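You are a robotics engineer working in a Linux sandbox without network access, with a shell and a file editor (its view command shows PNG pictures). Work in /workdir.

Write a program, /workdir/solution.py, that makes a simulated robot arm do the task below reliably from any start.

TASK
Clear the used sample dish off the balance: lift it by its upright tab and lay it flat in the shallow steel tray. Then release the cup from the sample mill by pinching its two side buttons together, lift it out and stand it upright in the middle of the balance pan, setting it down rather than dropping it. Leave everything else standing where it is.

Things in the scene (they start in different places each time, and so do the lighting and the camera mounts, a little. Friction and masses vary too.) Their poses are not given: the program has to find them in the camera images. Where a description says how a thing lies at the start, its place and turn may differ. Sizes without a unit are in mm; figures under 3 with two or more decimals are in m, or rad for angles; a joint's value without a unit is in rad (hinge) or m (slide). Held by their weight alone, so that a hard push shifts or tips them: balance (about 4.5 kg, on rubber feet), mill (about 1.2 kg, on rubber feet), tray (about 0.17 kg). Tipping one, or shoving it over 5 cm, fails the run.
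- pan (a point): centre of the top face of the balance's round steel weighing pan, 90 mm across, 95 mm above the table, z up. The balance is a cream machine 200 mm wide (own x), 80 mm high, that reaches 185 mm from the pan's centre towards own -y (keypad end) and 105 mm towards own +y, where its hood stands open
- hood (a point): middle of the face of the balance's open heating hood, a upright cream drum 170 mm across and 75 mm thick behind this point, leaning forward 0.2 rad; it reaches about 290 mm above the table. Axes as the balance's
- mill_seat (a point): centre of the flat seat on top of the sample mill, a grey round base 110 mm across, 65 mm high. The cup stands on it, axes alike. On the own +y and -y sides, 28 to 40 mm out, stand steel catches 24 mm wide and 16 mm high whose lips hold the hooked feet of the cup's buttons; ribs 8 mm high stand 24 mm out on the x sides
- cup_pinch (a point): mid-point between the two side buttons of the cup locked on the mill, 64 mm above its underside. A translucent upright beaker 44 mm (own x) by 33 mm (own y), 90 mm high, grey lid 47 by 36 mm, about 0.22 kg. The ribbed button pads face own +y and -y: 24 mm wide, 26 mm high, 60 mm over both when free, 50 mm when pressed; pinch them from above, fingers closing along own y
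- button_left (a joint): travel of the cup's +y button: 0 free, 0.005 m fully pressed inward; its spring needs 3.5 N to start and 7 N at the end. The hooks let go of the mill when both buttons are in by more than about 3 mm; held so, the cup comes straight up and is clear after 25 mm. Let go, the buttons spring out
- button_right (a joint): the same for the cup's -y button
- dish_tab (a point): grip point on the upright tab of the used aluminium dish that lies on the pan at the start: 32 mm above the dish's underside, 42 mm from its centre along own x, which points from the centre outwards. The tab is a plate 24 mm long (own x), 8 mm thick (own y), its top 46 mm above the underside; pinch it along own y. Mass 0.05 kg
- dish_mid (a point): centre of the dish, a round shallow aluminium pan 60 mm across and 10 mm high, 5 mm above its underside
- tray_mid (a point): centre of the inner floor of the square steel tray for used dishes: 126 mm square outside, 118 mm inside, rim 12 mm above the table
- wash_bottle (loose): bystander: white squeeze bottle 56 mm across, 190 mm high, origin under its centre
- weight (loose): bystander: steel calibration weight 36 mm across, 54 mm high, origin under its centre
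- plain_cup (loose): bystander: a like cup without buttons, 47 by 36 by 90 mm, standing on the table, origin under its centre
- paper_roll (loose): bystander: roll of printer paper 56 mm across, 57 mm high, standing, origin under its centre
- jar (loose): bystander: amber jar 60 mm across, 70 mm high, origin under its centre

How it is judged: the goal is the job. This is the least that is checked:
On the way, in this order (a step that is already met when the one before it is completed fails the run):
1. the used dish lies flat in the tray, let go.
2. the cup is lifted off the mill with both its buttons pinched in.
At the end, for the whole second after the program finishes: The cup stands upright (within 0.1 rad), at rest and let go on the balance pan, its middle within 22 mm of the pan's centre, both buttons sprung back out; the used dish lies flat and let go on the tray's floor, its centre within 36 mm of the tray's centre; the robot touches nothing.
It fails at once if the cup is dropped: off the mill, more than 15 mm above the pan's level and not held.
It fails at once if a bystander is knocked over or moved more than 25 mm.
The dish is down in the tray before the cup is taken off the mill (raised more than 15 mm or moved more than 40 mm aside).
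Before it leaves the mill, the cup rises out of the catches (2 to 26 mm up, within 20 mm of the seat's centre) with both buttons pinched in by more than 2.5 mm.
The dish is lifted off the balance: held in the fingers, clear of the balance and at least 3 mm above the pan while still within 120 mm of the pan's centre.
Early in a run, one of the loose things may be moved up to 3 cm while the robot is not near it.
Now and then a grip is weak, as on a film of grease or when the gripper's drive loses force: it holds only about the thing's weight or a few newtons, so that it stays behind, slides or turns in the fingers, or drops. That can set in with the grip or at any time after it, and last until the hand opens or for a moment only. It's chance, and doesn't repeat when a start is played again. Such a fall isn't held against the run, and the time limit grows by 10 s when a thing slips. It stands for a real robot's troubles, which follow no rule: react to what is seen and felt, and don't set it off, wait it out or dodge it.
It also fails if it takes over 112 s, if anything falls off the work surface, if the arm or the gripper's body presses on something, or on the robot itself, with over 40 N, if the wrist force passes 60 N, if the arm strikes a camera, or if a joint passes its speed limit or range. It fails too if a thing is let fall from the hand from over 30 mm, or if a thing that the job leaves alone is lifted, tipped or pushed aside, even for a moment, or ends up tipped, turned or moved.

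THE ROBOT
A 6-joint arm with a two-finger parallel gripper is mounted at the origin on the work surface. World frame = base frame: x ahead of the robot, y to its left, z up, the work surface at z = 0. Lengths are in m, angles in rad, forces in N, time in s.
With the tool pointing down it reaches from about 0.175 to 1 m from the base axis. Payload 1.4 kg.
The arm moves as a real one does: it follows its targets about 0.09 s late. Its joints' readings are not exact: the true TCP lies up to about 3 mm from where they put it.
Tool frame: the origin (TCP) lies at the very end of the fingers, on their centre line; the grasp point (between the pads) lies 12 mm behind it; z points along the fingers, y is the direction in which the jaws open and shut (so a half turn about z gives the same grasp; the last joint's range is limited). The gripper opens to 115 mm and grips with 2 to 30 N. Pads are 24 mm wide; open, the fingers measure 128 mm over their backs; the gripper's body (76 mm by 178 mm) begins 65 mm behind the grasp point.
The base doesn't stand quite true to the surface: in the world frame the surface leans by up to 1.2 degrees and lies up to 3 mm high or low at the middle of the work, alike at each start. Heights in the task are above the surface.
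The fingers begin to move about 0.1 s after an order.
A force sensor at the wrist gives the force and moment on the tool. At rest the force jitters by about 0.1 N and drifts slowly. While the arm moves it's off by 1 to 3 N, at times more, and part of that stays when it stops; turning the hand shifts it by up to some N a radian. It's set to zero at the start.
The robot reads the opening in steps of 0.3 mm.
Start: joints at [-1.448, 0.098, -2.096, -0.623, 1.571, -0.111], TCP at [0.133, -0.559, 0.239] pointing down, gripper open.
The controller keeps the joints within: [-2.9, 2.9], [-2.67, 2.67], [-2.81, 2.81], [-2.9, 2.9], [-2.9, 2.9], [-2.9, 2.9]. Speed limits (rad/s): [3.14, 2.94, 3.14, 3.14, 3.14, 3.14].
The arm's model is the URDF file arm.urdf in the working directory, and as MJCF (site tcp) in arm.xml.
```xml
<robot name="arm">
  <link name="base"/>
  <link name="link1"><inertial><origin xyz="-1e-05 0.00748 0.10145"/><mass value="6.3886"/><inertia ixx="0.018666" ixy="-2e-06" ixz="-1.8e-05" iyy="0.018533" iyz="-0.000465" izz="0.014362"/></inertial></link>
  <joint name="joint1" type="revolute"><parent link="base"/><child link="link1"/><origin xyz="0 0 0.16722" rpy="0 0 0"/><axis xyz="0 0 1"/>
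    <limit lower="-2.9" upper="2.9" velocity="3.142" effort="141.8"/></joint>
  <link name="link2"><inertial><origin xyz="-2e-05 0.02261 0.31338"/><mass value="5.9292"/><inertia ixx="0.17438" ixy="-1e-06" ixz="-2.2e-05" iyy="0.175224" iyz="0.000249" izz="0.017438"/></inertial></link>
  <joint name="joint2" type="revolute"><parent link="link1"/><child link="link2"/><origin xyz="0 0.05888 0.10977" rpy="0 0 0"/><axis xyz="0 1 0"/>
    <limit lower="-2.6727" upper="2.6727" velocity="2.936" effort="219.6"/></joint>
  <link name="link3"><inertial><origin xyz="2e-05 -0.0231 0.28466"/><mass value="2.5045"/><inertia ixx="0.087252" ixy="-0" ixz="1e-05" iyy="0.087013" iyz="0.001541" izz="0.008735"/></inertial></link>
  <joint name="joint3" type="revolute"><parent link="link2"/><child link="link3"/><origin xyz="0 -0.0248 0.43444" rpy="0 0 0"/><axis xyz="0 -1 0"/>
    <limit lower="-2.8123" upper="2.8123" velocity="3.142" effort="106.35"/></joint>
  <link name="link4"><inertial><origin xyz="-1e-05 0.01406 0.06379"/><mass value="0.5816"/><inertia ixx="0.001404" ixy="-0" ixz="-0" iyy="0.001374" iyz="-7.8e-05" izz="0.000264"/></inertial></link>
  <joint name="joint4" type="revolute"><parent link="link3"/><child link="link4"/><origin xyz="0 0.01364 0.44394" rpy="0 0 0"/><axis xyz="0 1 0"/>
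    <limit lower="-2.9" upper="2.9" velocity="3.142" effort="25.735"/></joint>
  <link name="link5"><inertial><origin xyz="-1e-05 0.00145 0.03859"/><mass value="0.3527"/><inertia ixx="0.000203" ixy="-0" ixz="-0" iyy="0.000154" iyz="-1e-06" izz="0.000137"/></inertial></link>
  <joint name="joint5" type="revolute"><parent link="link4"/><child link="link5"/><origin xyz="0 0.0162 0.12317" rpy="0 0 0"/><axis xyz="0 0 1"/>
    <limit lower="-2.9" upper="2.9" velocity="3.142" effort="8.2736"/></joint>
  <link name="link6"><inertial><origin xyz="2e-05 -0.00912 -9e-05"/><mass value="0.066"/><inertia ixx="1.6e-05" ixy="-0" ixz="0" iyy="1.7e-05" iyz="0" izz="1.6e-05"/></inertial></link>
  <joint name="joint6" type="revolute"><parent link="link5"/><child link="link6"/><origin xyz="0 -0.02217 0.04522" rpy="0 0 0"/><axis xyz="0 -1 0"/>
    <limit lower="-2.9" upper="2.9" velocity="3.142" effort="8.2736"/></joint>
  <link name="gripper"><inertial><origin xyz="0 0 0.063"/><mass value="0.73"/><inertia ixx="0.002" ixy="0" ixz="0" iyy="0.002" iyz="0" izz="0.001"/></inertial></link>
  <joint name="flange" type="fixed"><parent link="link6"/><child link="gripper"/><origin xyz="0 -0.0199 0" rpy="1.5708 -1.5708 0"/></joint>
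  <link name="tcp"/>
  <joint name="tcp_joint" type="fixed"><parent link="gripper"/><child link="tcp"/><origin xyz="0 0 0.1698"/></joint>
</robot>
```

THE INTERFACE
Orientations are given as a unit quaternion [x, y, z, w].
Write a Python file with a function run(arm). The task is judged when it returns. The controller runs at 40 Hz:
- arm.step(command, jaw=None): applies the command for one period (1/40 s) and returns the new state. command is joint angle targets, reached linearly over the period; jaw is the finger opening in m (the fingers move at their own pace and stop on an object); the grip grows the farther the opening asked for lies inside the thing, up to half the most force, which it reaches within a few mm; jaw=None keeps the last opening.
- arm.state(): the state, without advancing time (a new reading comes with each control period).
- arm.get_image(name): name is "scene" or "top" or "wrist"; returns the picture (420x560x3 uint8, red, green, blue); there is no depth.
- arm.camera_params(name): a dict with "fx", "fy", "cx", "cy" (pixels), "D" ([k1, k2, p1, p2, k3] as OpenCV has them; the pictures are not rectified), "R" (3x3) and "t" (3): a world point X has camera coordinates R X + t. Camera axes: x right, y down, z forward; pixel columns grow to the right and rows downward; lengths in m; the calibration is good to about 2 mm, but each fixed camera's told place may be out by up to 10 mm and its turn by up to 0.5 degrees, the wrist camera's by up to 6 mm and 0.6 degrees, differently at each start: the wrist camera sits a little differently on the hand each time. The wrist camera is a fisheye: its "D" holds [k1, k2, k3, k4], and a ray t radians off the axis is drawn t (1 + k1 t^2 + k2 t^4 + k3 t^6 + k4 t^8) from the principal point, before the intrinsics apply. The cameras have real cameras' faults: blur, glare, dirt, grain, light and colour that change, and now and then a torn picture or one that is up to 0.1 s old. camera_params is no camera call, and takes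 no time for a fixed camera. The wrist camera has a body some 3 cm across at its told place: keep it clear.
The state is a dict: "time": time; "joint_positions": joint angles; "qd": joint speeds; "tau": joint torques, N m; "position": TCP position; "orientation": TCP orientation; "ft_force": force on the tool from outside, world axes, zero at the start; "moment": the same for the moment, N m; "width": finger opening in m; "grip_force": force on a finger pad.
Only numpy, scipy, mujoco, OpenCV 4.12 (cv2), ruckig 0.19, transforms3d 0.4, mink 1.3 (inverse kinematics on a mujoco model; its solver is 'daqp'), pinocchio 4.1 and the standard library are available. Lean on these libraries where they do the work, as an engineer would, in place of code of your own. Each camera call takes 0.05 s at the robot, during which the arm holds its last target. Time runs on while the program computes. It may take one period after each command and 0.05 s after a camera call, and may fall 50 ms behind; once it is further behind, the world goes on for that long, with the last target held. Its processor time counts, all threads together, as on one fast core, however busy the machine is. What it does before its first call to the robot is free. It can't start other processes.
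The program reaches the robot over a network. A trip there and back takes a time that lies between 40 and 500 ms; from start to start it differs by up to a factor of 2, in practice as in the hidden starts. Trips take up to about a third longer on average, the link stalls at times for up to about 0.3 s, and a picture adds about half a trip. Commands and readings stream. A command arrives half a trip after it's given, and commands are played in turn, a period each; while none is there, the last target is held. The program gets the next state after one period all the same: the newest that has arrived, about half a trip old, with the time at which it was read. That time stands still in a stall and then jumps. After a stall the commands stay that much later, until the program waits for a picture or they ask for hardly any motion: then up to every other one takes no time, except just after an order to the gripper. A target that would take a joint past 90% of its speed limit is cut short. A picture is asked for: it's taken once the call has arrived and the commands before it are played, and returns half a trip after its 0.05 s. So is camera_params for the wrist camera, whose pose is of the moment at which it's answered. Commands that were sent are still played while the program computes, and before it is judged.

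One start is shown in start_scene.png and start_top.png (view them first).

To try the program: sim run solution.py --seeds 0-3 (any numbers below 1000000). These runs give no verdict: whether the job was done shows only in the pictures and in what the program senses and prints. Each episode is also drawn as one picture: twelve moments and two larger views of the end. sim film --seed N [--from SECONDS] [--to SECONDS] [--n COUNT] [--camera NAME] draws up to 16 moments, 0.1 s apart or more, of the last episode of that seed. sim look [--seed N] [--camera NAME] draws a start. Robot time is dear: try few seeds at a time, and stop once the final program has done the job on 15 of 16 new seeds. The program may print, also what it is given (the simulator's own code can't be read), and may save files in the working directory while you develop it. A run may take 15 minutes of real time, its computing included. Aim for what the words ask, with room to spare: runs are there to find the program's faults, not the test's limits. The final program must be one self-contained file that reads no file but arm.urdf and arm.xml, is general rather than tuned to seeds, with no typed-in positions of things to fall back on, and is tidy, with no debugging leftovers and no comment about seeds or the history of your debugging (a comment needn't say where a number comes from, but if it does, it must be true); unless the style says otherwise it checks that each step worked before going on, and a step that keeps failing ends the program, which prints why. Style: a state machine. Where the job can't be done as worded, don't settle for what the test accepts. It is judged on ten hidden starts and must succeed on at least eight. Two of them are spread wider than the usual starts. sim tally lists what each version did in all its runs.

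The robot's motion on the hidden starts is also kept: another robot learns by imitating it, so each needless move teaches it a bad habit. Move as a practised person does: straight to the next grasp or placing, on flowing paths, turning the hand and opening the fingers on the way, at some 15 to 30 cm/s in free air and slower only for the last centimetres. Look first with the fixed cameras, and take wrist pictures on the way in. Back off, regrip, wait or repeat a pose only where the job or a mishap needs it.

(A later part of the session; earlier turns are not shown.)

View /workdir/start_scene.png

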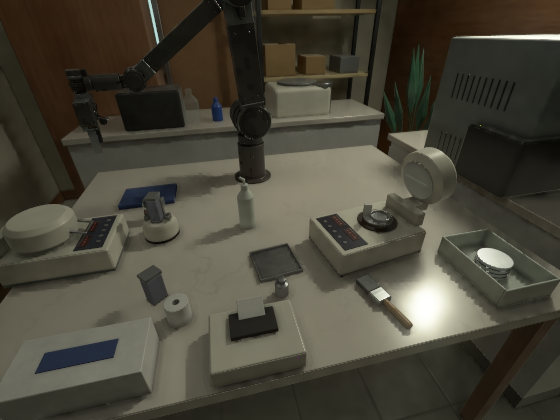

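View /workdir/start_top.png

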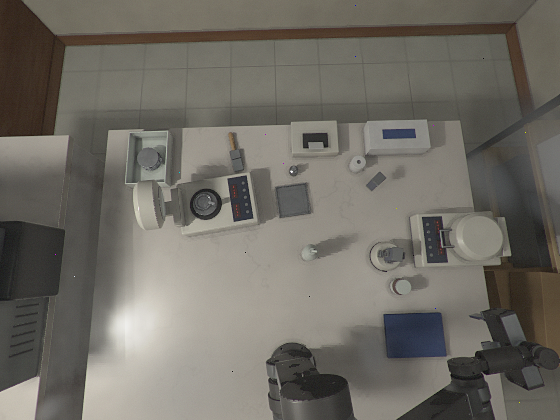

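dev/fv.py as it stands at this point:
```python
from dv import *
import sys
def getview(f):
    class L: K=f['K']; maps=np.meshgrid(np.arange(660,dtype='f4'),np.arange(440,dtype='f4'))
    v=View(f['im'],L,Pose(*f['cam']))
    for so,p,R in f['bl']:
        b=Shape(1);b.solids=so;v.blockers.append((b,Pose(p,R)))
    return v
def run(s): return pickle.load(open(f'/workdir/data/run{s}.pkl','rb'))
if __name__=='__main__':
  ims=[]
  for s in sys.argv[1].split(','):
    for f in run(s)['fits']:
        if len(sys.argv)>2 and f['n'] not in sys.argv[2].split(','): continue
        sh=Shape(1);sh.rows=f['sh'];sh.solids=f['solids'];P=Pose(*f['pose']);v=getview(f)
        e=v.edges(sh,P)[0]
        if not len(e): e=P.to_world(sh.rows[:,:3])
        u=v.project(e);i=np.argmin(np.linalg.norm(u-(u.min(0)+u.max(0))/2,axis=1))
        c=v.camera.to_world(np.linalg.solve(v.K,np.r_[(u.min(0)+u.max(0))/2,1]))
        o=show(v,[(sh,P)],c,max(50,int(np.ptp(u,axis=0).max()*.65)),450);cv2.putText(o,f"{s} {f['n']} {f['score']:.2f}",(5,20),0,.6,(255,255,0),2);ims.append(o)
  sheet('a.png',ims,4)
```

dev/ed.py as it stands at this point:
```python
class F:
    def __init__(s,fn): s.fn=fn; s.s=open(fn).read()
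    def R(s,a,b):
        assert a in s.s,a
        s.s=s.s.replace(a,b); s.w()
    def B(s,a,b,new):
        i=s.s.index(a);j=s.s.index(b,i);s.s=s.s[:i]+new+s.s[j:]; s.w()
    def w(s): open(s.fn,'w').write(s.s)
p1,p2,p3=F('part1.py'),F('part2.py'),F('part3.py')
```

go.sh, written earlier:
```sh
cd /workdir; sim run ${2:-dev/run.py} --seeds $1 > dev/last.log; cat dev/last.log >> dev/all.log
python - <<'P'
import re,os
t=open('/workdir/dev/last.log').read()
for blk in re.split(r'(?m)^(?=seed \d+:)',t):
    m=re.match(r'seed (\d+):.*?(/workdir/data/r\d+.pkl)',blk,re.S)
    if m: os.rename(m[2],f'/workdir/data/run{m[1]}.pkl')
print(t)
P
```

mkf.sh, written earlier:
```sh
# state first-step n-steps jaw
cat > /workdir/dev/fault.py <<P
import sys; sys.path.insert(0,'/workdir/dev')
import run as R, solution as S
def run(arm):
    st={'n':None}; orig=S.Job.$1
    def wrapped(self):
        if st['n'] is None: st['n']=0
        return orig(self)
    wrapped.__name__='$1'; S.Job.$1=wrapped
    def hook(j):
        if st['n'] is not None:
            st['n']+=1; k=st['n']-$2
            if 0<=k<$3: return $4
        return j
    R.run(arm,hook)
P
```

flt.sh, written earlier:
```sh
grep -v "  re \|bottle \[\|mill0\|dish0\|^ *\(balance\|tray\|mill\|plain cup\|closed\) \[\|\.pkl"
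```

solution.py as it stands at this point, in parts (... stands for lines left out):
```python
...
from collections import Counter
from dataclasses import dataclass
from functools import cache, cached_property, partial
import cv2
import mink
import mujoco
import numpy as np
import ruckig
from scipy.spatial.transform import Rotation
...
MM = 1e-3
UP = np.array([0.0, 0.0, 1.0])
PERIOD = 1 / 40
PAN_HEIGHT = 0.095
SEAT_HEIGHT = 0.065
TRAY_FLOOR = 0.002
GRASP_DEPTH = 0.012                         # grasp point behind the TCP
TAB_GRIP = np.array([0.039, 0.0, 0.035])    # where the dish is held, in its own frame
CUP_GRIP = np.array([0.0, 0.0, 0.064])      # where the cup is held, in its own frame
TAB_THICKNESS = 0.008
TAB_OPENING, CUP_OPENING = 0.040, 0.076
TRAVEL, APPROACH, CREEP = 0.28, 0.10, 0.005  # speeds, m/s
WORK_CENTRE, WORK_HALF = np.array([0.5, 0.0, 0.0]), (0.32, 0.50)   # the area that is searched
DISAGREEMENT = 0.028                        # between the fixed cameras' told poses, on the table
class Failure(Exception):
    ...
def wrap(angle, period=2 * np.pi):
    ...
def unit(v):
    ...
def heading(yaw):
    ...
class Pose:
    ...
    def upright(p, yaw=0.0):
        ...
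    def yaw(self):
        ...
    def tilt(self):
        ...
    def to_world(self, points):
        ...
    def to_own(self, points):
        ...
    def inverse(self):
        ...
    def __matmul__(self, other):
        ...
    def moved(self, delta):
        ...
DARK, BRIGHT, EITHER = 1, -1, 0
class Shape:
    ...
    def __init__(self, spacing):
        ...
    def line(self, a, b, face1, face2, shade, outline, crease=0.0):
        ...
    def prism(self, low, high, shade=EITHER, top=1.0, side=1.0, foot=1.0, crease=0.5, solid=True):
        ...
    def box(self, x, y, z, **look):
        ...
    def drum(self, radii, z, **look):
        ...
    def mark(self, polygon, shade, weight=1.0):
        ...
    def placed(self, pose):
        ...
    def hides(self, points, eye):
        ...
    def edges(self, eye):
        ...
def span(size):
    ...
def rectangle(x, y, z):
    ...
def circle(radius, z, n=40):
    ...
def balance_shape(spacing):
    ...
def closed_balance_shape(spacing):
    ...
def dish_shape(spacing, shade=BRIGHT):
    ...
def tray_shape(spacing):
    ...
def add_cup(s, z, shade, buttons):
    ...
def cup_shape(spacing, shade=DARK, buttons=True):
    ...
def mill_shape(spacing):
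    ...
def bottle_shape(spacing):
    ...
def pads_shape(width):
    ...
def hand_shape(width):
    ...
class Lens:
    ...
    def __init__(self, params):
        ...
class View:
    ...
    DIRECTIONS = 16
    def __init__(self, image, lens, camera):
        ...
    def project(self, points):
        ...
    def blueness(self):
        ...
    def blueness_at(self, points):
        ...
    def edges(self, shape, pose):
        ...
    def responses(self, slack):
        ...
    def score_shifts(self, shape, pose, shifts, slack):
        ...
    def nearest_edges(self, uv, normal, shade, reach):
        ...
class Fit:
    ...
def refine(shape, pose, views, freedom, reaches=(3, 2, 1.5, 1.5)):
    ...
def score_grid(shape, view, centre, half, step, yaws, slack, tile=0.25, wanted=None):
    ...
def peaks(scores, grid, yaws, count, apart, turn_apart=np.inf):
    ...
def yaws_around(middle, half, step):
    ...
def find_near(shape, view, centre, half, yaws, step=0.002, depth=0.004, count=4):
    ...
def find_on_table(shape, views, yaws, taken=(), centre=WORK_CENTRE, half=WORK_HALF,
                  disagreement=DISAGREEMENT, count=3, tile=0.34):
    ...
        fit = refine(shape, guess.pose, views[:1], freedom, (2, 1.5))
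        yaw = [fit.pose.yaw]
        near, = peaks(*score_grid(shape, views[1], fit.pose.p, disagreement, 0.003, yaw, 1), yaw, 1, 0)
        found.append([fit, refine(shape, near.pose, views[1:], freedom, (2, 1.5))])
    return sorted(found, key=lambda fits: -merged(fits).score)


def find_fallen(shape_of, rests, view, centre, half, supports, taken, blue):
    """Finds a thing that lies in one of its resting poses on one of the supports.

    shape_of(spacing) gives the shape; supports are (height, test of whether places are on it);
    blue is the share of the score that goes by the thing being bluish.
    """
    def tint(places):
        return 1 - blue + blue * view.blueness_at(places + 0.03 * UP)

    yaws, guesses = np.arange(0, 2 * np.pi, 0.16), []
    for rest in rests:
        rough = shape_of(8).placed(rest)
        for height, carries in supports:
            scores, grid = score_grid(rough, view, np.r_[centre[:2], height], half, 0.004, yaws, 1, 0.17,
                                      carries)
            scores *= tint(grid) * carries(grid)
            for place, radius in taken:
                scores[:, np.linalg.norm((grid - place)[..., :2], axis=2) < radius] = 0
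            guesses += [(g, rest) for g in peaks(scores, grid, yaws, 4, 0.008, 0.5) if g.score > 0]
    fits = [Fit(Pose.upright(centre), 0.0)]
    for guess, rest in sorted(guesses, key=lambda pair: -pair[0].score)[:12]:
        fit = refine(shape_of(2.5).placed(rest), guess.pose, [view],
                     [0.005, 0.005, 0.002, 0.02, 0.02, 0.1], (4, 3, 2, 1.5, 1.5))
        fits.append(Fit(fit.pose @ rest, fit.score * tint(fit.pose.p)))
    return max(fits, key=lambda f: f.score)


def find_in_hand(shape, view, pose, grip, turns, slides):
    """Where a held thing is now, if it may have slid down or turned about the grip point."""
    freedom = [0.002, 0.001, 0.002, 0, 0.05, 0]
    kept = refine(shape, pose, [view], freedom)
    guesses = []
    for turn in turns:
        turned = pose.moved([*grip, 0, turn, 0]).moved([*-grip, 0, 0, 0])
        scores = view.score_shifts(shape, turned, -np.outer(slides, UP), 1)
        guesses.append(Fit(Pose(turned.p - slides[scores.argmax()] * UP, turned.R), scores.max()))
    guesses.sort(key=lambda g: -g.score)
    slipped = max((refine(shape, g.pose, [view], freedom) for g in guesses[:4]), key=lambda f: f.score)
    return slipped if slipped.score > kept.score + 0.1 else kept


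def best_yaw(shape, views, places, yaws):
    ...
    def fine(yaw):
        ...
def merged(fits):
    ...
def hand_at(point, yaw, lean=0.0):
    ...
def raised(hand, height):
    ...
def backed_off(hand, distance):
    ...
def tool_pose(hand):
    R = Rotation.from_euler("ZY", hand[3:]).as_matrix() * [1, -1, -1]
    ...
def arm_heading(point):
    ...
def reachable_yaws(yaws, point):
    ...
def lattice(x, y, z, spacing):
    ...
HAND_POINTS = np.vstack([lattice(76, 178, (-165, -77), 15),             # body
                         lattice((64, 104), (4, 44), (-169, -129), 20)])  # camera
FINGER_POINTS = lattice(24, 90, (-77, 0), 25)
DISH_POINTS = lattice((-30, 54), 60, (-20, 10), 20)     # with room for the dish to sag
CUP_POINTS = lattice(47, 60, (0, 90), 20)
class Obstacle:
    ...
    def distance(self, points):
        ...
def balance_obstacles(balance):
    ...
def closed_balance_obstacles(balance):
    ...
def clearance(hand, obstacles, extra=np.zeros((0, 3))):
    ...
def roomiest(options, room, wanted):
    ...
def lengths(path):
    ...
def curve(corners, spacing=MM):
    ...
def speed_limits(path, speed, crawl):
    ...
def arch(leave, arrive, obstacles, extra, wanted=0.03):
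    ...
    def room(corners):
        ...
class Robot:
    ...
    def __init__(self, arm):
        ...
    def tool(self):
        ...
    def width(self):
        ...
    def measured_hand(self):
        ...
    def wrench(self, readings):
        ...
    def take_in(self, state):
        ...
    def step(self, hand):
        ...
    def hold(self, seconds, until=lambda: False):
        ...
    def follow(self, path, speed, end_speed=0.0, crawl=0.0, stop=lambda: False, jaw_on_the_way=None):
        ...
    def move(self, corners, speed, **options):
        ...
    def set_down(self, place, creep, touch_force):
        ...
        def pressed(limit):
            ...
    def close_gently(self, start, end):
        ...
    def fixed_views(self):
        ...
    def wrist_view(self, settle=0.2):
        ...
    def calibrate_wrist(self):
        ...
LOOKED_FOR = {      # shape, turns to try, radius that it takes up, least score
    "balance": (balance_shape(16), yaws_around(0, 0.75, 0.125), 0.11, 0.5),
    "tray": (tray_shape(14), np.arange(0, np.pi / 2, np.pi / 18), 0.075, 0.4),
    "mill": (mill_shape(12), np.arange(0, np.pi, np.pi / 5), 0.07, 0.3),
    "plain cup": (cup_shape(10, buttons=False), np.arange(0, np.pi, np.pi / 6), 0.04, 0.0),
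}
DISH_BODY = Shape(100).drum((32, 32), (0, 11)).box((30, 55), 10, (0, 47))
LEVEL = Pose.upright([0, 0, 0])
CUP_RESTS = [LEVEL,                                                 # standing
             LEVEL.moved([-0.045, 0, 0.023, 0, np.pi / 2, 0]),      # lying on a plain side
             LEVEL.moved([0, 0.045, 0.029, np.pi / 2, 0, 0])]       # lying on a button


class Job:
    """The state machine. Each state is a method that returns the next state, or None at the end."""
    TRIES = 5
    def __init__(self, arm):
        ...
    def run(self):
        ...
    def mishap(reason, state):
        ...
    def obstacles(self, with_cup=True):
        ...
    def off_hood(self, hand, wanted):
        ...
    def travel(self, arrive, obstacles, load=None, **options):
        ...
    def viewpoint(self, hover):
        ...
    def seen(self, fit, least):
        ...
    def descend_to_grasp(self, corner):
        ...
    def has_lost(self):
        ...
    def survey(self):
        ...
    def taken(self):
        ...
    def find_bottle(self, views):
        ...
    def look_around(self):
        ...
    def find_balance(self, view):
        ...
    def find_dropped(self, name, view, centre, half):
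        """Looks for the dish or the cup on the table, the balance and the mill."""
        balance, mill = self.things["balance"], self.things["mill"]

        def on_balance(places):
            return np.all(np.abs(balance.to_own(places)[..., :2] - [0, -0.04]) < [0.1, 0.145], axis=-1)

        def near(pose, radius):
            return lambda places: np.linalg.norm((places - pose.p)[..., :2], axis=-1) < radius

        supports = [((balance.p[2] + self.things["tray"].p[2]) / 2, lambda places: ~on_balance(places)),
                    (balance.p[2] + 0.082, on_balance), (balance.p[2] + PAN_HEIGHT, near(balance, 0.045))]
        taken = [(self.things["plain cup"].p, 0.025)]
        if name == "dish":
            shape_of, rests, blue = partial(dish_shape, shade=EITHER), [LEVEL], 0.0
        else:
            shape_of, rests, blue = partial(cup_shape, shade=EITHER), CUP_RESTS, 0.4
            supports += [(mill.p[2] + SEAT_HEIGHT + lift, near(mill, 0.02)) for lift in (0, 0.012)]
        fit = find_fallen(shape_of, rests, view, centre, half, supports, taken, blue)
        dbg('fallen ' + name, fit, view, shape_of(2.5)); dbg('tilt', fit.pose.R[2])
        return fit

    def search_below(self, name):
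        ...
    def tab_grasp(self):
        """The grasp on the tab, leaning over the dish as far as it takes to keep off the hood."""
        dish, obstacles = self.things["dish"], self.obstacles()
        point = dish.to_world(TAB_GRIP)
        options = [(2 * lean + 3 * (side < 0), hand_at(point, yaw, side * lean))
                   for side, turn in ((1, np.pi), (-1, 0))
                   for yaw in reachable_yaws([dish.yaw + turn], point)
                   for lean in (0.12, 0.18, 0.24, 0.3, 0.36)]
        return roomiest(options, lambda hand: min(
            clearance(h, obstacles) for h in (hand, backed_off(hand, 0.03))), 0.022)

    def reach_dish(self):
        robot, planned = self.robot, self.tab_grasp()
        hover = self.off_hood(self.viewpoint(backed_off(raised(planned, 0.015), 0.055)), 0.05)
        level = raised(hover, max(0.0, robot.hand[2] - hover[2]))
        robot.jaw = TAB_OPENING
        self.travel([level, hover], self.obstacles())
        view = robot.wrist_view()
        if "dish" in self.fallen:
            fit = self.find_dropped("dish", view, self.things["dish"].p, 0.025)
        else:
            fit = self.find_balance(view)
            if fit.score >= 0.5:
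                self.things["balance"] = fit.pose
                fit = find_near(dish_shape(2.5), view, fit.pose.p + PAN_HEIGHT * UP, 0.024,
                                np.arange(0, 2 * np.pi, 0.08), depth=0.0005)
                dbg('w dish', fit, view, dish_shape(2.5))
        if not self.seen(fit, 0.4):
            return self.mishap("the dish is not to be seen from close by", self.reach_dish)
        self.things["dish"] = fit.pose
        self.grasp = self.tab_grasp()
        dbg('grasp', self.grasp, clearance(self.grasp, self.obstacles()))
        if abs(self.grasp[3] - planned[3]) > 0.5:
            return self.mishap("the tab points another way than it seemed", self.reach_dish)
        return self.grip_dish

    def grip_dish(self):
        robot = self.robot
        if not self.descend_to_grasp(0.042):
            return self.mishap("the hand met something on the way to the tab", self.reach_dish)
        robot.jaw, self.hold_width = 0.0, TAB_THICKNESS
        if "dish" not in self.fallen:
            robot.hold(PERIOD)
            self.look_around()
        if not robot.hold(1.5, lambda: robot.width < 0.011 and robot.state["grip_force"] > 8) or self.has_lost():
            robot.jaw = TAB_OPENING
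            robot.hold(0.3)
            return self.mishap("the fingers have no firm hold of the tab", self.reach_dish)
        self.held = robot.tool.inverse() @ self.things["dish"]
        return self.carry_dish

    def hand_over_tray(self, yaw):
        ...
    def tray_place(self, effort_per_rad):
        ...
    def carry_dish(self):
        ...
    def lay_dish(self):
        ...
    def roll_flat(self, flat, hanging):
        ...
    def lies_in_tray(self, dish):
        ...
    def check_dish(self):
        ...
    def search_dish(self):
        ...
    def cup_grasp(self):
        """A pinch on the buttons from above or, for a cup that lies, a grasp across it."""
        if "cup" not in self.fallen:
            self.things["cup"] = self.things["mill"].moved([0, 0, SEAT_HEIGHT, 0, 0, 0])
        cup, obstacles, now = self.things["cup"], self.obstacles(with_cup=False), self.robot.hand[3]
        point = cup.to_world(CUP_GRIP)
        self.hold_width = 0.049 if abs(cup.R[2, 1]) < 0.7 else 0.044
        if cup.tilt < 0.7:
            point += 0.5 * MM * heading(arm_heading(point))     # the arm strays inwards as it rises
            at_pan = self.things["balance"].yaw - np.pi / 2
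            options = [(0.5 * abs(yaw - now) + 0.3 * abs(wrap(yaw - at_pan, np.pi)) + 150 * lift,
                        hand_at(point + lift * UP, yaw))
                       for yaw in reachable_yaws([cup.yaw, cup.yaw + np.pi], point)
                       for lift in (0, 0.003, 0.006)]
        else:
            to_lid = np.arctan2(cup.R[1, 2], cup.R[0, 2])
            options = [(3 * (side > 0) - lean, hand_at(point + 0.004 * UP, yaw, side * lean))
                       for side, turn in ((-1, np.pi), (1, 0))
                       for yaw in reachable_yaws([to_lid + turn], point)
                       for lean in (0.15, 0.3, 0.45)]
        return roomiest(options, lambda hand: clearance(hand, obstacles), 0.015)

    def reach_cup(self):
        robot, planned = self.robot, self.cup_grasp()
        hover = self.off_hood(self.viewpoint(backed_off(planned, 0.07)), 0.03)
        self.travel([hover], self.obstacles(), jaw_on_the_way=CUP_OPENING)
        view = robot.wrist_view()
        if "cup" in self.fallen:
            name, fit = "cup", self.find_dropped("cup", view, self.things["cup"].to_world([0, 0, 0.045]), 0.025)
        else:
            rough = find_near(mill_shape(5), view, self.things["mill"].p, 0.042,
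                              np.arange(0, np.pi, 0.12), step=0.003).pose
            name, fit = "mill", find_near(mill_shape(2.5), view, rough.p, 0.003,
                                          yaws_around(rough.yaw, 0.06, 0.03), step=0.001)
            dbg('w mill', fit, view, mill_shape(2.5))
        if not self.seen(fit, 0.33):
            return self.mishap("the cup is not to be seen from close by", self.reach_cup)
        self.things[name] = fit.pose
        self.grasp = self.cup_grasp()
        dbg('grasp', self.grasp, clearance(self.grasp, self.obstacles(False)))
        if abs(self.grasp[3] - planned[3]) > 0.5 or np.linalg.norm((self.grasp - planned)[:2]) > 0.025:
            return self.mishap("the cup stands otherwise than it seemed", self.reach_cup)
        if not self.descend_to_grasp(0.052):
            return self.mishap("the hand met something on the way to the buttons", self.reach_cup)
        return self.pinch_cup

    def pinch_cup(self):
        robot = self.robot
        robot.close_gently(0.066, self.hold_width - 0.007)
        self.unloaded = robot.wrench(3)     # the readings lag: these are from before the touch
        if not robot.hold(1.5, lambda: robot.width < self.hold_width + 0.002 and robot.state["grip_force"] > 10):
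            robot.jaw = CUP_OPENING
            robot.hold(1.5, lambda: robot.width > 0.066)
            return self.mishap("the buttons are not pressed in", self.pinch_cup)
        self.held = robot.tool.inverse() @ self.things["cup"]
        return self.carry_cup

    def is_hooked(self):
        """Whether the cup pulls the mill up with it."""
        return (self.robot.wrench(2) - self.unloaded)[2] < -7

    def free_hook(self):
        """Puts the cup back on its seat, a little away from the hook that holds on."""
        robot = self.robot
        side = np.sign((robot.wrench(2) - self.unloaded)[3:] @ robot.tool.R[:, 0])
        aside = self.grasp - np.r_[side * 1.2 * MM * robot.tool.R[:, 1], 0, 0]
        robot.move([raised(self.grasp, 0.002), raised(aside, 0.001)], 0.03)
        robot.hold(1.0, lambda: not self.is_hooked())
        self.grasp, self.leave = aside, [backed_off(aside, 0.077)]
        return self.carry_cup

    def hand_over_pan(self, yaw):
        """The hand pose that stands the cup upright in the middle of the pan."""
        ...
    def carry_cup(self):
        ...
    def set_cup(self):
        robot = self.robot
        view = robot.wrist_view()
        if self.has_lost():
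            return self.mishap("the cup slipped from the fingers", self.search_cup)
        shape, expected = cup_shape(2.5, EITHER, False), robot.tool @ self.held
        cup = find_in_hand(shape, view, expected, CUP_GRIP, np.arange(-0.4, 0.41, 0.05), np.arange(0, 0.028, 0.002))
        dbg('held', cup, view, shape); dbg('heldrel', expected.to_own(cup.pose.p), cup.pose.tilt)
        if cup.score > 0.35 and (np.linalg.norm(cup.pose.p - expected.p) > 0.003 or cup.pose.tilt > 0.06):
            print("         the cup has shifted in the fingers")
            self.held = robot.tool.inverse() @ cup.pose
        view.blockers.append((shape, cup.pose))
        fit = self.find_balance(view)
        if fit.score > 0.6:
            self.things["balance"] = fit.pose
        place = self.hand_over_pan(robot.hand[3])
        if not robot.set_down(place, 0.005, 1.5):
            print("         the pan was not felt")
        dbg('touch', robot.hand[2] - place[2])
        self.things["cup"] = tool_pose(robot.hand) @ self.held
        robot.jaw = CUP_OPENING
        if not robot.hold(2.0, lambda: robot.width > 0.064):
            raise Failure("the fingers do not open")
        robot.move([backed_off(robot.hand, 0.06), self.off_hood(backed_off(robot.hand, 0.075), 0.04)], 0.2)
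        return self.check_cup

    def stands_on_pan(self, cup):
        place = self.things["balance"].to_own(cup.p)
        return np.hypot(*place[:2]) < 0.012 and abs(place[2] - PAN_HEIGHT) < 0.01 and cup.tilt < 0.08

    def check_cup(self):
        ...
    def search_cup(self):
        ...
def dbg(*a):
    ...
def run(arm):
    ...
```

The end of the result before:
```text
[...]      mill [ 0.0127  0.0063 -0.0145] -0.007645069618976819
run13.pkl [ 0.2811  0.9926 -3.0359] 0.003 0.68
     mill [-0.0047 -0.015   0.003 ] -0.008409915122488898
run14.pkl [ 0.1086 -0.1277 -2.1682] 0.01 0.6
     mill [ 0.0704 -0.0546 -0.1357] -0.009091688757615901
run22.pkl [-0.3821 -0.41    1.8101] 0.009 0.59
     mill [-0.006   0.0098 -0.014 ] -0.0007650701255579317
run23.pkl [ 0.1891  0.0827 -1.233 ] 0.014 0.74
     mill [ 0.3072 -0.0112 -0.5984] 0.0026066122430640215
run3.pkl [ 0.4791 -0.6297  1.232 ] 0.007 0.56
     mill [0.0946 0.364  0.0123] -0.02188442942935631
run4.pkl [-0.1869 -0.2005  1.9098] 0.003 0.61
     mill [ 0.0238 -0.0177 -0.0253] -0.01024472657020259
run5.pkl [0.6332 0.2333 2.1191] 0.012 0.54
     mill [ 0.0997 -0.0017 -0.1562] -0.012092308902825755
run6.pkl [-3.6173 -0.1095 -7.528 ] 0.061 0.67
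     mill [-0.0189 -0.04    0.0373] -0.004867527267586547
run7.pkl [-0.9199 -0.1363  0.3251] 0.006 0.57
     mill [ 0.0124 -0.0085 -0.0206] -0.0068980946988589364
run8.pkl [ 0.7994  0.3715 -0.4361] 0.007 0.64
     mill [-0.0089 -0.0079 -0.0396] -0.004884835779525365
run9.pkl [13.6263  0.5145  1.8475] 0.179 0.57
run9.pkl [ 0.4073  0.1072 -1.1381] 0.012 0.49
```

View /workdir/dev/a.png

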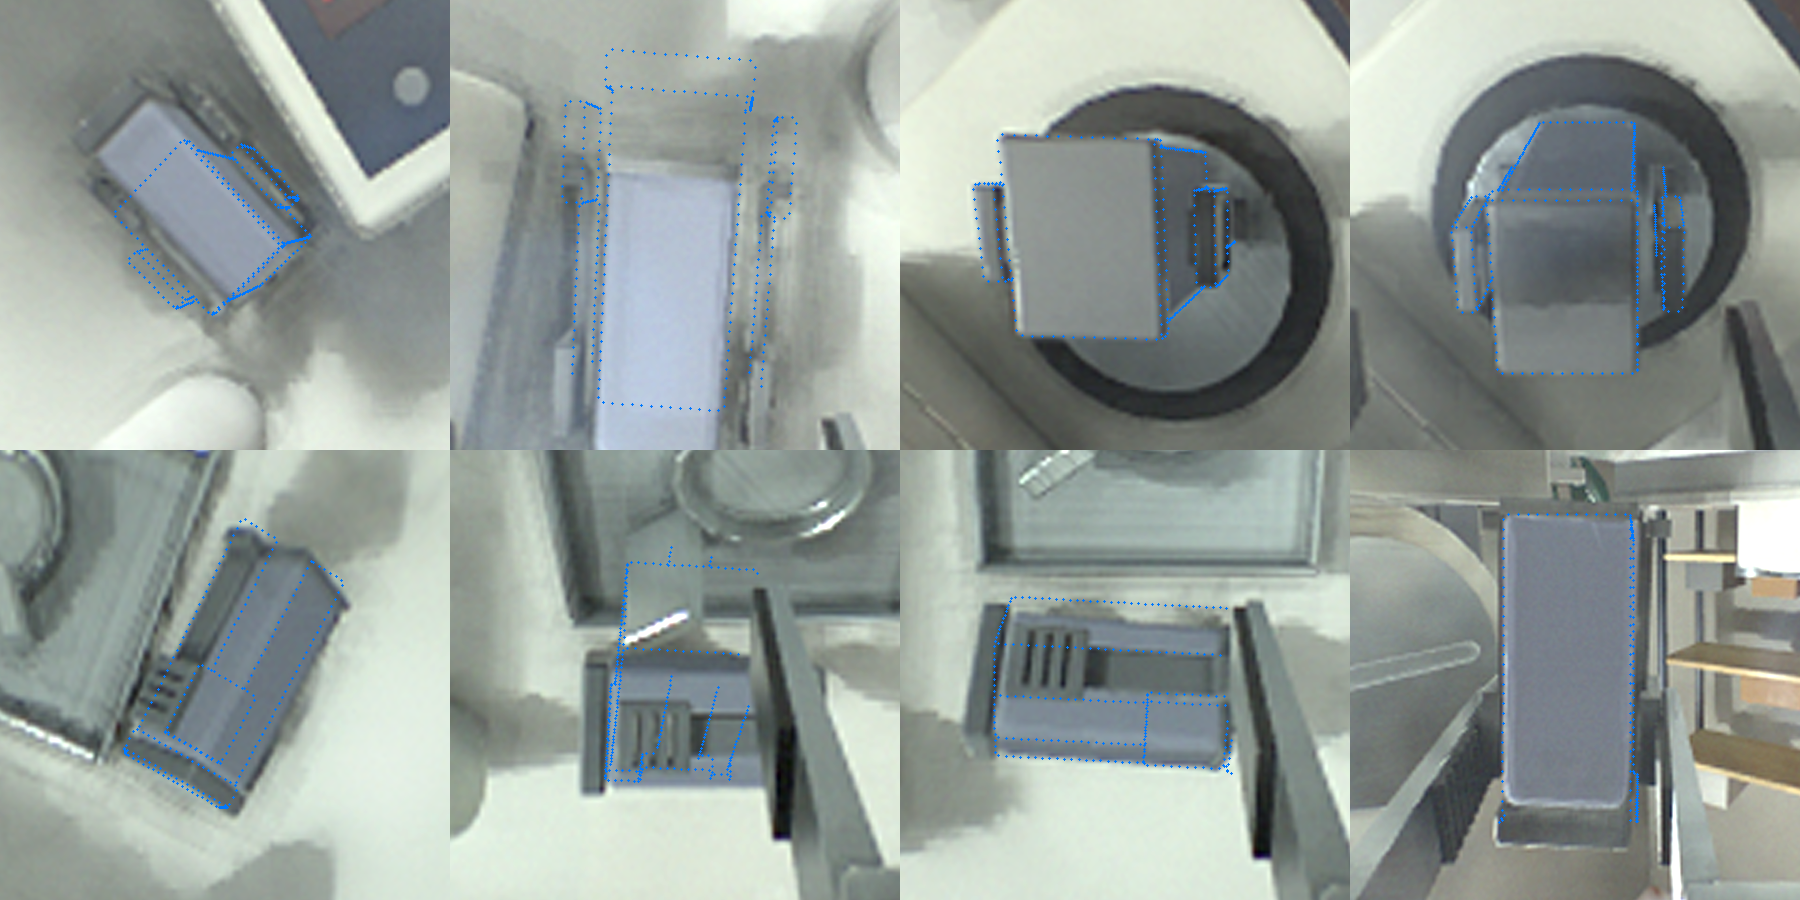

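```bash
cd /workdir/dev; cat > t13.py <<'E'
from fv import *
import solution as S,time
ims=[]
rests=CUP_RESTS+[LEVEL.moved([0,0.045,0.029,np.pi/2,0,0]).moved([0,0,0,0,0,a]) for a in(.8,-.8)]
for s,cs in((9,[[.465,.02,0]]*2),(11,[[.425,-.16,0]]*5)):
    Fs=run(s)['fits']
    for f,c in zip([f for f in Fs if f['n']=='fallen cup'],cs):
        v=getview(f);R=[find_fallen(partial(cup_shape,shade=EITHER),[r],v,np.array(c),.04,[(-.002,lambda p:p[...,0]>0)],[],.4) for r in rests]
        print(s,[round(r.score,2) for r in R]);r=max(R,key=lambda r:r.score);print('  ',r.pose.to_world([0,0,.045]),r.pose.R[:,2])
        ims.append(show(v,[(cup_shape(2.5,EITHER),r.pose)],r.pose.to_world([0,0,.045]),55,450))
sheet('a.png',ims,4)
E
python t13.py
```

View /workdir/dev/a.png

```text
9 [np.float64(0.54), np.float64(0.55), np.float64(0.43), np.float64(0.45), np.float64(0.47)]
   [0.4626 0.0204 0.0207] [-0.3279  0.9447  0.0037]
9 [np.float64(0.47), np.float64(0.56), np.float64(0.44), np.float64(0.35), np.float64(0.35)]
   [0.4637 0.0191 0.0204] [-0.3178  0.9482 -0.0032]
11 [np.float64(0.47), np.float64(0.49), np.float64(0.46), np.float64(0.66), np.float64(0.49)]
   [ 0.4221 -0.158   0.027 ] [0.0843 0.9964 0.0051]
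11 [np.float64(0.35), np.float64(0.41), np.float64(0.56), np.float64(0.56), np.float64(0.51)]
   [ 0.4249 -0.1597  0.0267] [0.0319 0.9995 0.0003]
11 [np.float64(0.31), np.float64(0.41), np.float64(0.43), np.float64(0.63), np.float64(0.47)]
   [ 0.4227 -0.1581  0.0268] [ 0.0619  0.9981 -0.0047]
11 [np.float64(0.47), np.float64(0.46), np.float64(0.51), np.float64(0.68), np.float64(0.45)]
   [ 0.4242 -0.1566  0.0257] [0.0922 0.9957 0.012 ]
11 [np.float64(0.43), np.float64(0.35), np.float64(0.45), np.float64(0.62), np.float64(0.46)]
   [ 0.4235 -0.1563  0.0271] [0.0876 0.9961 0.0073]
```

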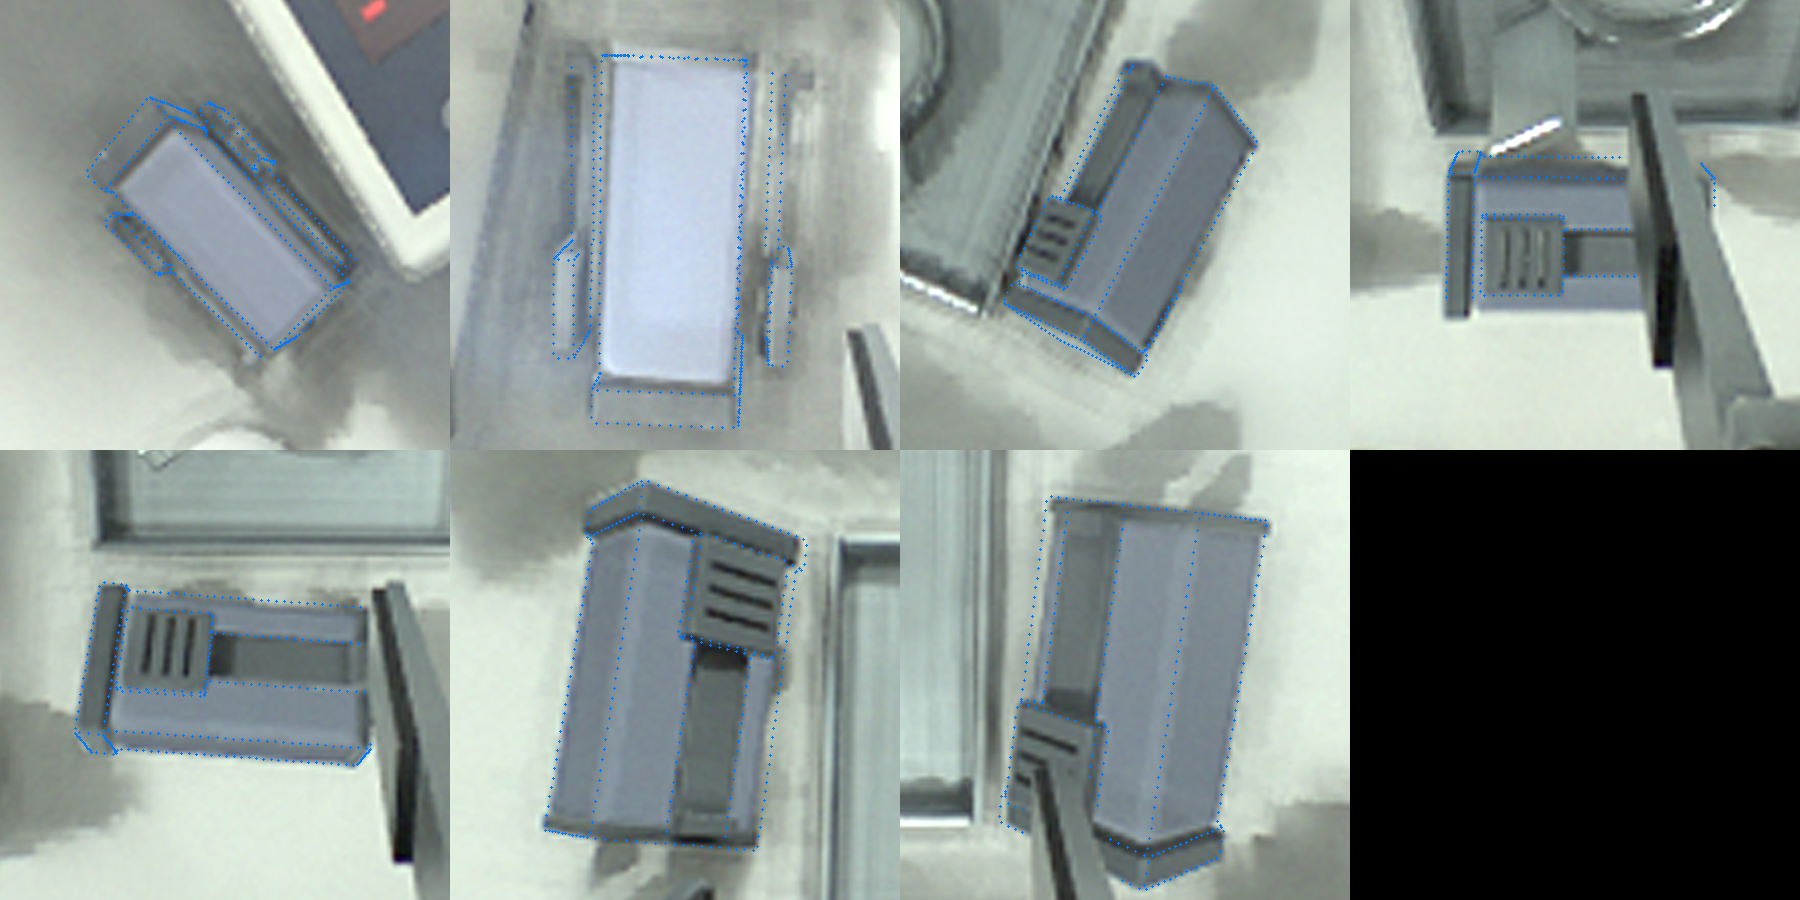

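```bash
cd /workdir/dev; python - <<'E'
from ed import *
p1.B("def find_fallen","def find_in_hand",'''def find_fallen(shape_of, rests, view, centre, half, taken, blue):
    """Finds a thing that lies in one of its resting poses.

    shape_of(spacing) gives the shape; rests are (pose, supports), a support being a height and a
    test of whether places are on it; blue is the share of the score that goes by a bluish colour.
    """
    def tint(places):
        return 1 - blue + blue * view.blueness_at(places + 0.03 * UP)

    yaws, fits = np.arange(0, 2 * np.pi, 0.19), [Fit(Pose.upright(centre), 0.0)]
    for rest, supports in rests:
        rough, fine, guesses = shape_of(8).placed(rest), shape_of(2.5).placed(rest), []
        for height, carries in supports:
            scores, grid = score_grid(rough, view, np.r_[centre[:2], height], half, 0.004, yaws, 1,
                                      tile=0.17, wanted=carries)
            scores *= tint(grid) * carries(grid)
            for place, radius in taken:
                scores[:, np.linalg.norm((grid - place)[..., :2], axis=2) < radius] = 0
            guesses += [g for g in peaks(scores, grid, yaws, 5, 0.008, 0.5) if g.score > 0]
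        for guess in sorted(guesses, key=lambda g: -g.score)[:5]:
            fit = refine(fine, guess.pose, [view], [0.005, 0.005, 0.002, 0.02, 0.02, 0.1], (4, 3, 2, 1.5, 1.5))
            fits.append(Fit(fit.pose @ rest, fit.score * tint(fit.pose.p)))
    return max(fits, key=lambda f: f.score)


''')
p3.B("CUP_RESTS =","class Job",'''LYING_CUP = [LEVEL.moved([0, 0.045, height, np.pi / 2, 0, 0]).moved([0, 0, 0, 0, 0, roll])
             for height, roll in ((0.023, np.pi / 2),               # on a plain side
                                  (0.029, 0),                       # on a button
                                  (0.029, 0.8), (0.029, -0.8))]     # on a button's edge


''')
p3.B("        supports = [((balance","        dbg('fallen",'''        wide = [((balance.p[2] + self.things["tray"].p[2]) / 2, lambda places: ~on_balance(places)),
                (balance.p[2] + 0.082, on_balance), (balance.p[2] + PAN_HEIGHT, near(balance, 0.04))]
        seat = [(mill.p[2] + SEAT_HEIGHT + lift, near(mill, 0.02)) for lift in (0, 0.012)]
        if name == "dish":
            shape_of, rests, blue = partial(dish_shape, shade=EITHER), [(LEVEL, wide)], 0.0
        else:
            shape_of, blue = partial(cup_shape, shade=EITHER), 0.4
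            rests = [(LEVEL, wide + seat)] + [(rest, wide) for rest in LYING_CUP]
        fit = find_fallen(shape_of, rests, view, centre, half, [(self.things["plain cup"].p, 0.025)], blue)
''')
p3.R('self.things["cup"].to_world([0, 0, 0.045]), 0.025)','self.things["cup"].to_world([0, 0, 0.045]), 0.036)')
p3.R('        self.hold_width = 0.049 if abs(cup.R[2, 1]) < 0.7 else 0.044\n','')
p3.B("    def pinch_cup","    def is_hooked",'''    def pinch_cup(self):
        robot, cup = self.robot, self.things["cup"]
        # The fingers stop short of the cup's wall, so that they can never lift it unpinched.
        robot.close_gently(0.066, 0.042 if cup.tilt < 0.7 else 0.037)
        self.unloaded = robot.wrench(3)     # the readings lag: these are from before the touch
        robot.hold(1.5, lambda: robot.width < 0.062)
        if not robot.hold(0.6, lambda: robot.width < 0.051 and robot.state["grip_force"] > 10):
            robot.jaw = CUP_OPENING
            robot.hold(1.5, lambda: robot.width > 0.066)
            if robot.hold(PERIOD, lambda: self.pinches % 2):
                pass
            return self.mishap("the buttons are not pressed in", self.pinch_cup)
        self.hold_width = robot.width
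        # The pads have centred the cup and turned a pair of its faces towards themselves.
        seen = robot.tool.inverse() @ cup
        axis, across = unit(seen.R[:, 2] * [1, 0, 1]), np.array([0.0, 1.0, 0.0])
        self.held = Pose(seen.p * [1, 0, 1], np.column_stack([np.cross(across, axis), across, axis]))
        if robot.width < 0.046:
            self.held = self.held.moved([0, 0, 0, 0, 0, np.pi / 2])
        return self.carry_cup

'''.replace('''            if robot.hold(PERIOD, lambda: self.pinches % 2):
                pass
            return self.mishap("the buttons are not pressed in", self.pinch_cup)''','''            return self.mishap("the buttons are not pressed in", self.pinch_cup)'''))
p3.B("        cup = find_in_hand(shape","        view.blockers.append((shape",'''        cup = find_in_hand(shape, view, expected, CUP_GRIP, [0.0], np.arange(0, 0.028, 0.002))
        dbg('held', cup, view, shape); dbg('heldrel', expected.to_own(cup.pose.p), cup.pose.tilt)
        slid = expected.p[2] - cup.pose.p[2]
        if cup.score > 0.4 and slid > 0.0035:
            print("         the cup has slid down in the fingers")
            self.held = robot.tool.inverse() @ Pose(expected.p - slid * UP, expected.R)
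''')
p3.R("np.hypot(*place[:2]) < 0.012","np.hypot(*place[:2]) < 0.014")
p3.B('''        if not robot.hold(1.5, lambda: robot.width < 0.011''','''            robot.jaw = TAB_OPENING''','''        robot.hold(1.5, lambda: robot.width < 0.011)
        if not robot.hold(0.15, lambda: robot.state["grip_force"] > 3) or robot.width > 0.011 or self.has_lost():
''')
p3.R('''        if not self.descend_to_grasp(0.052):''','''        if clearance(self.grasp, self.obstacles(with_cup=False)) < -0.005:
            raise Failure("there is no room for the hand around the cup")
        if not self.descend_to_grasp(0.052):''')
p3.R("return roomiest(options, lambda hand: clearance(hand, obstacles), 0.015)","return roomiest(options, lambda hand: min(\n            clearance(h, obstacles) for h in (hand, backed_off(hand, 0.07))), 0.015)")
p3.R("for lean in (0.15, 0.3, 0.45)]","for lean in (0.0, 0.15, 0.3, 0.45)]")
E
cat part1.py part2.py part3.py > ../solution.py
F(){ bash flt.sh | awk '/^seed/{p=1} /reach_dish/{p=0} /carry_cup/{p=1} p'; }
bash mkf.sh carry_cup 105 4 "0.066"; bash go.sh 11,12 dev/fault.py | F
bash mkf.sh carry_cup 8 55 "0.0605"; bash go.sh 15 dev/fault.py | F;  python fv.py 11,12,15 "fallen cup,stood"
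```

View /workdir/dev/a.png

```text
seed 11: ran (35.39 s, 1.82 s of it while the program computed)
  peaks (forces smoothed over 0.04 s; joint_speed as a share of its limit): {'wrist_N': 12.26, 'joint_speed': 0.26}
  printed:
      0.0 s  survey
     23.4 s  carry_cup
           place [ 0.5319  0.1832  0.1582 -1.2688 -0.0022] 0.0366
     28.1 s  set_cup
           held [532.  183.5 135.4] yaw 1.872 sc 0.72
           heldrel [-0.0005 -0.0001  0.001 ] 0.0127
           w balance [530.6 187.4  -1. ] yaw -0.183 sc 0.90
           touch 0.0005
     33.1 s  check_cup
           stood [530.8 189.2  91.1] yaw 1.856 sc 0.65
           rel [-0.0001  0.0018  0.0921]
    Done: the dish lies in the tray and the cup stands on the pan.
seed 12: ran (34.14 s, 2.15 s of it while the program computed)
  peaks (forces smoothed over 0.04 s; joint_speed as a share of its limit): {'wrist_N': 9.12, 'joint_speed': 0.41}
  printed:
      0.0 s  survey
     24.1 s  carry_cup
           place [ 0.454   0.3617  0.1592 -1.2096 -0.0014] 0.0364
     28.0 s  set_cup
           held [453.4 362.6 135.5] yaw 1.932 sc 0.70
           heldrel [0.0003 0.     0.0007] 0.0
           w balance [456.6 363.2  -0.7] yaw -0.126 sc 0.90
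           touch 0.0034
     32.0 s  check_cup
           stood [457.4 362.   98.7] yaw 1.924 sc 0.65
           rel [ 0.001  -0.0012  0.0994]
    Done: the dish lies in the tray and the cup stands on the pan.
seed 11 drawn, picture: /workdir/pics/film_44_11.png
seed 12 drawn, picture: /workdir/pics/film_44_12.png
2 run

seed 15: ran (45.31 s, 5.46 s of it while the program computed)
  peaks (forces smoothed over 0.04 s; joint_speed as a share of its limit): {'wrist_N': 13.3, 'joint_speed': 0.36}
  printed:
      0.0 s  survey
     23.5 s  carry_cup
           place [ 0.4874  0.1924  0.1578 -1.2426 -0.0013] 0.0349
             the cup slipped from the fingers
     26.0 s  search_cup
           fallen cup [ 351.3 -274.5   58.9] yaw -0.364 sc 0.66
           tilt [-0.0059  0.0126  0.9999]
     27.7 s  reach_cup
           fallen cup [ 350.7 -274.3   58.8] yaw -0.352 sc 0.55
           tilt [-0.0097  0.0133  0.9999]
           grasp [ 0.3513 -0.2757  0.1228 -0.3525  0.    ] 0.06
     33.4 s  pinch_cup
     34.2 s  carry_cup
           place [ 0.4874  0.1924  0.1578 -1.2357 -0.011 ] 0.0334
     38.6 s  set_cup
           held [487.4 193.3 134.7] yaw 1.905 sc 0.65
           heldrel [ 0.0004 -0.0002  0.0006] 0.0013
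           w balance [490.1 192.6  -3.3] yaw -0.179 sc 0.88
           touch 0.0033
     43.0 s  check_cup
           stood [490.4 192.   94.7] yaw 1.899 sc 0.60
           rel [ 0.0004 -0.0006  0.0981]
    Done: the dish lies in the tray and the cup stands on the pan.
seed 15 drawn, picture: /workdir/pics/film_45_15.png
1 run
```

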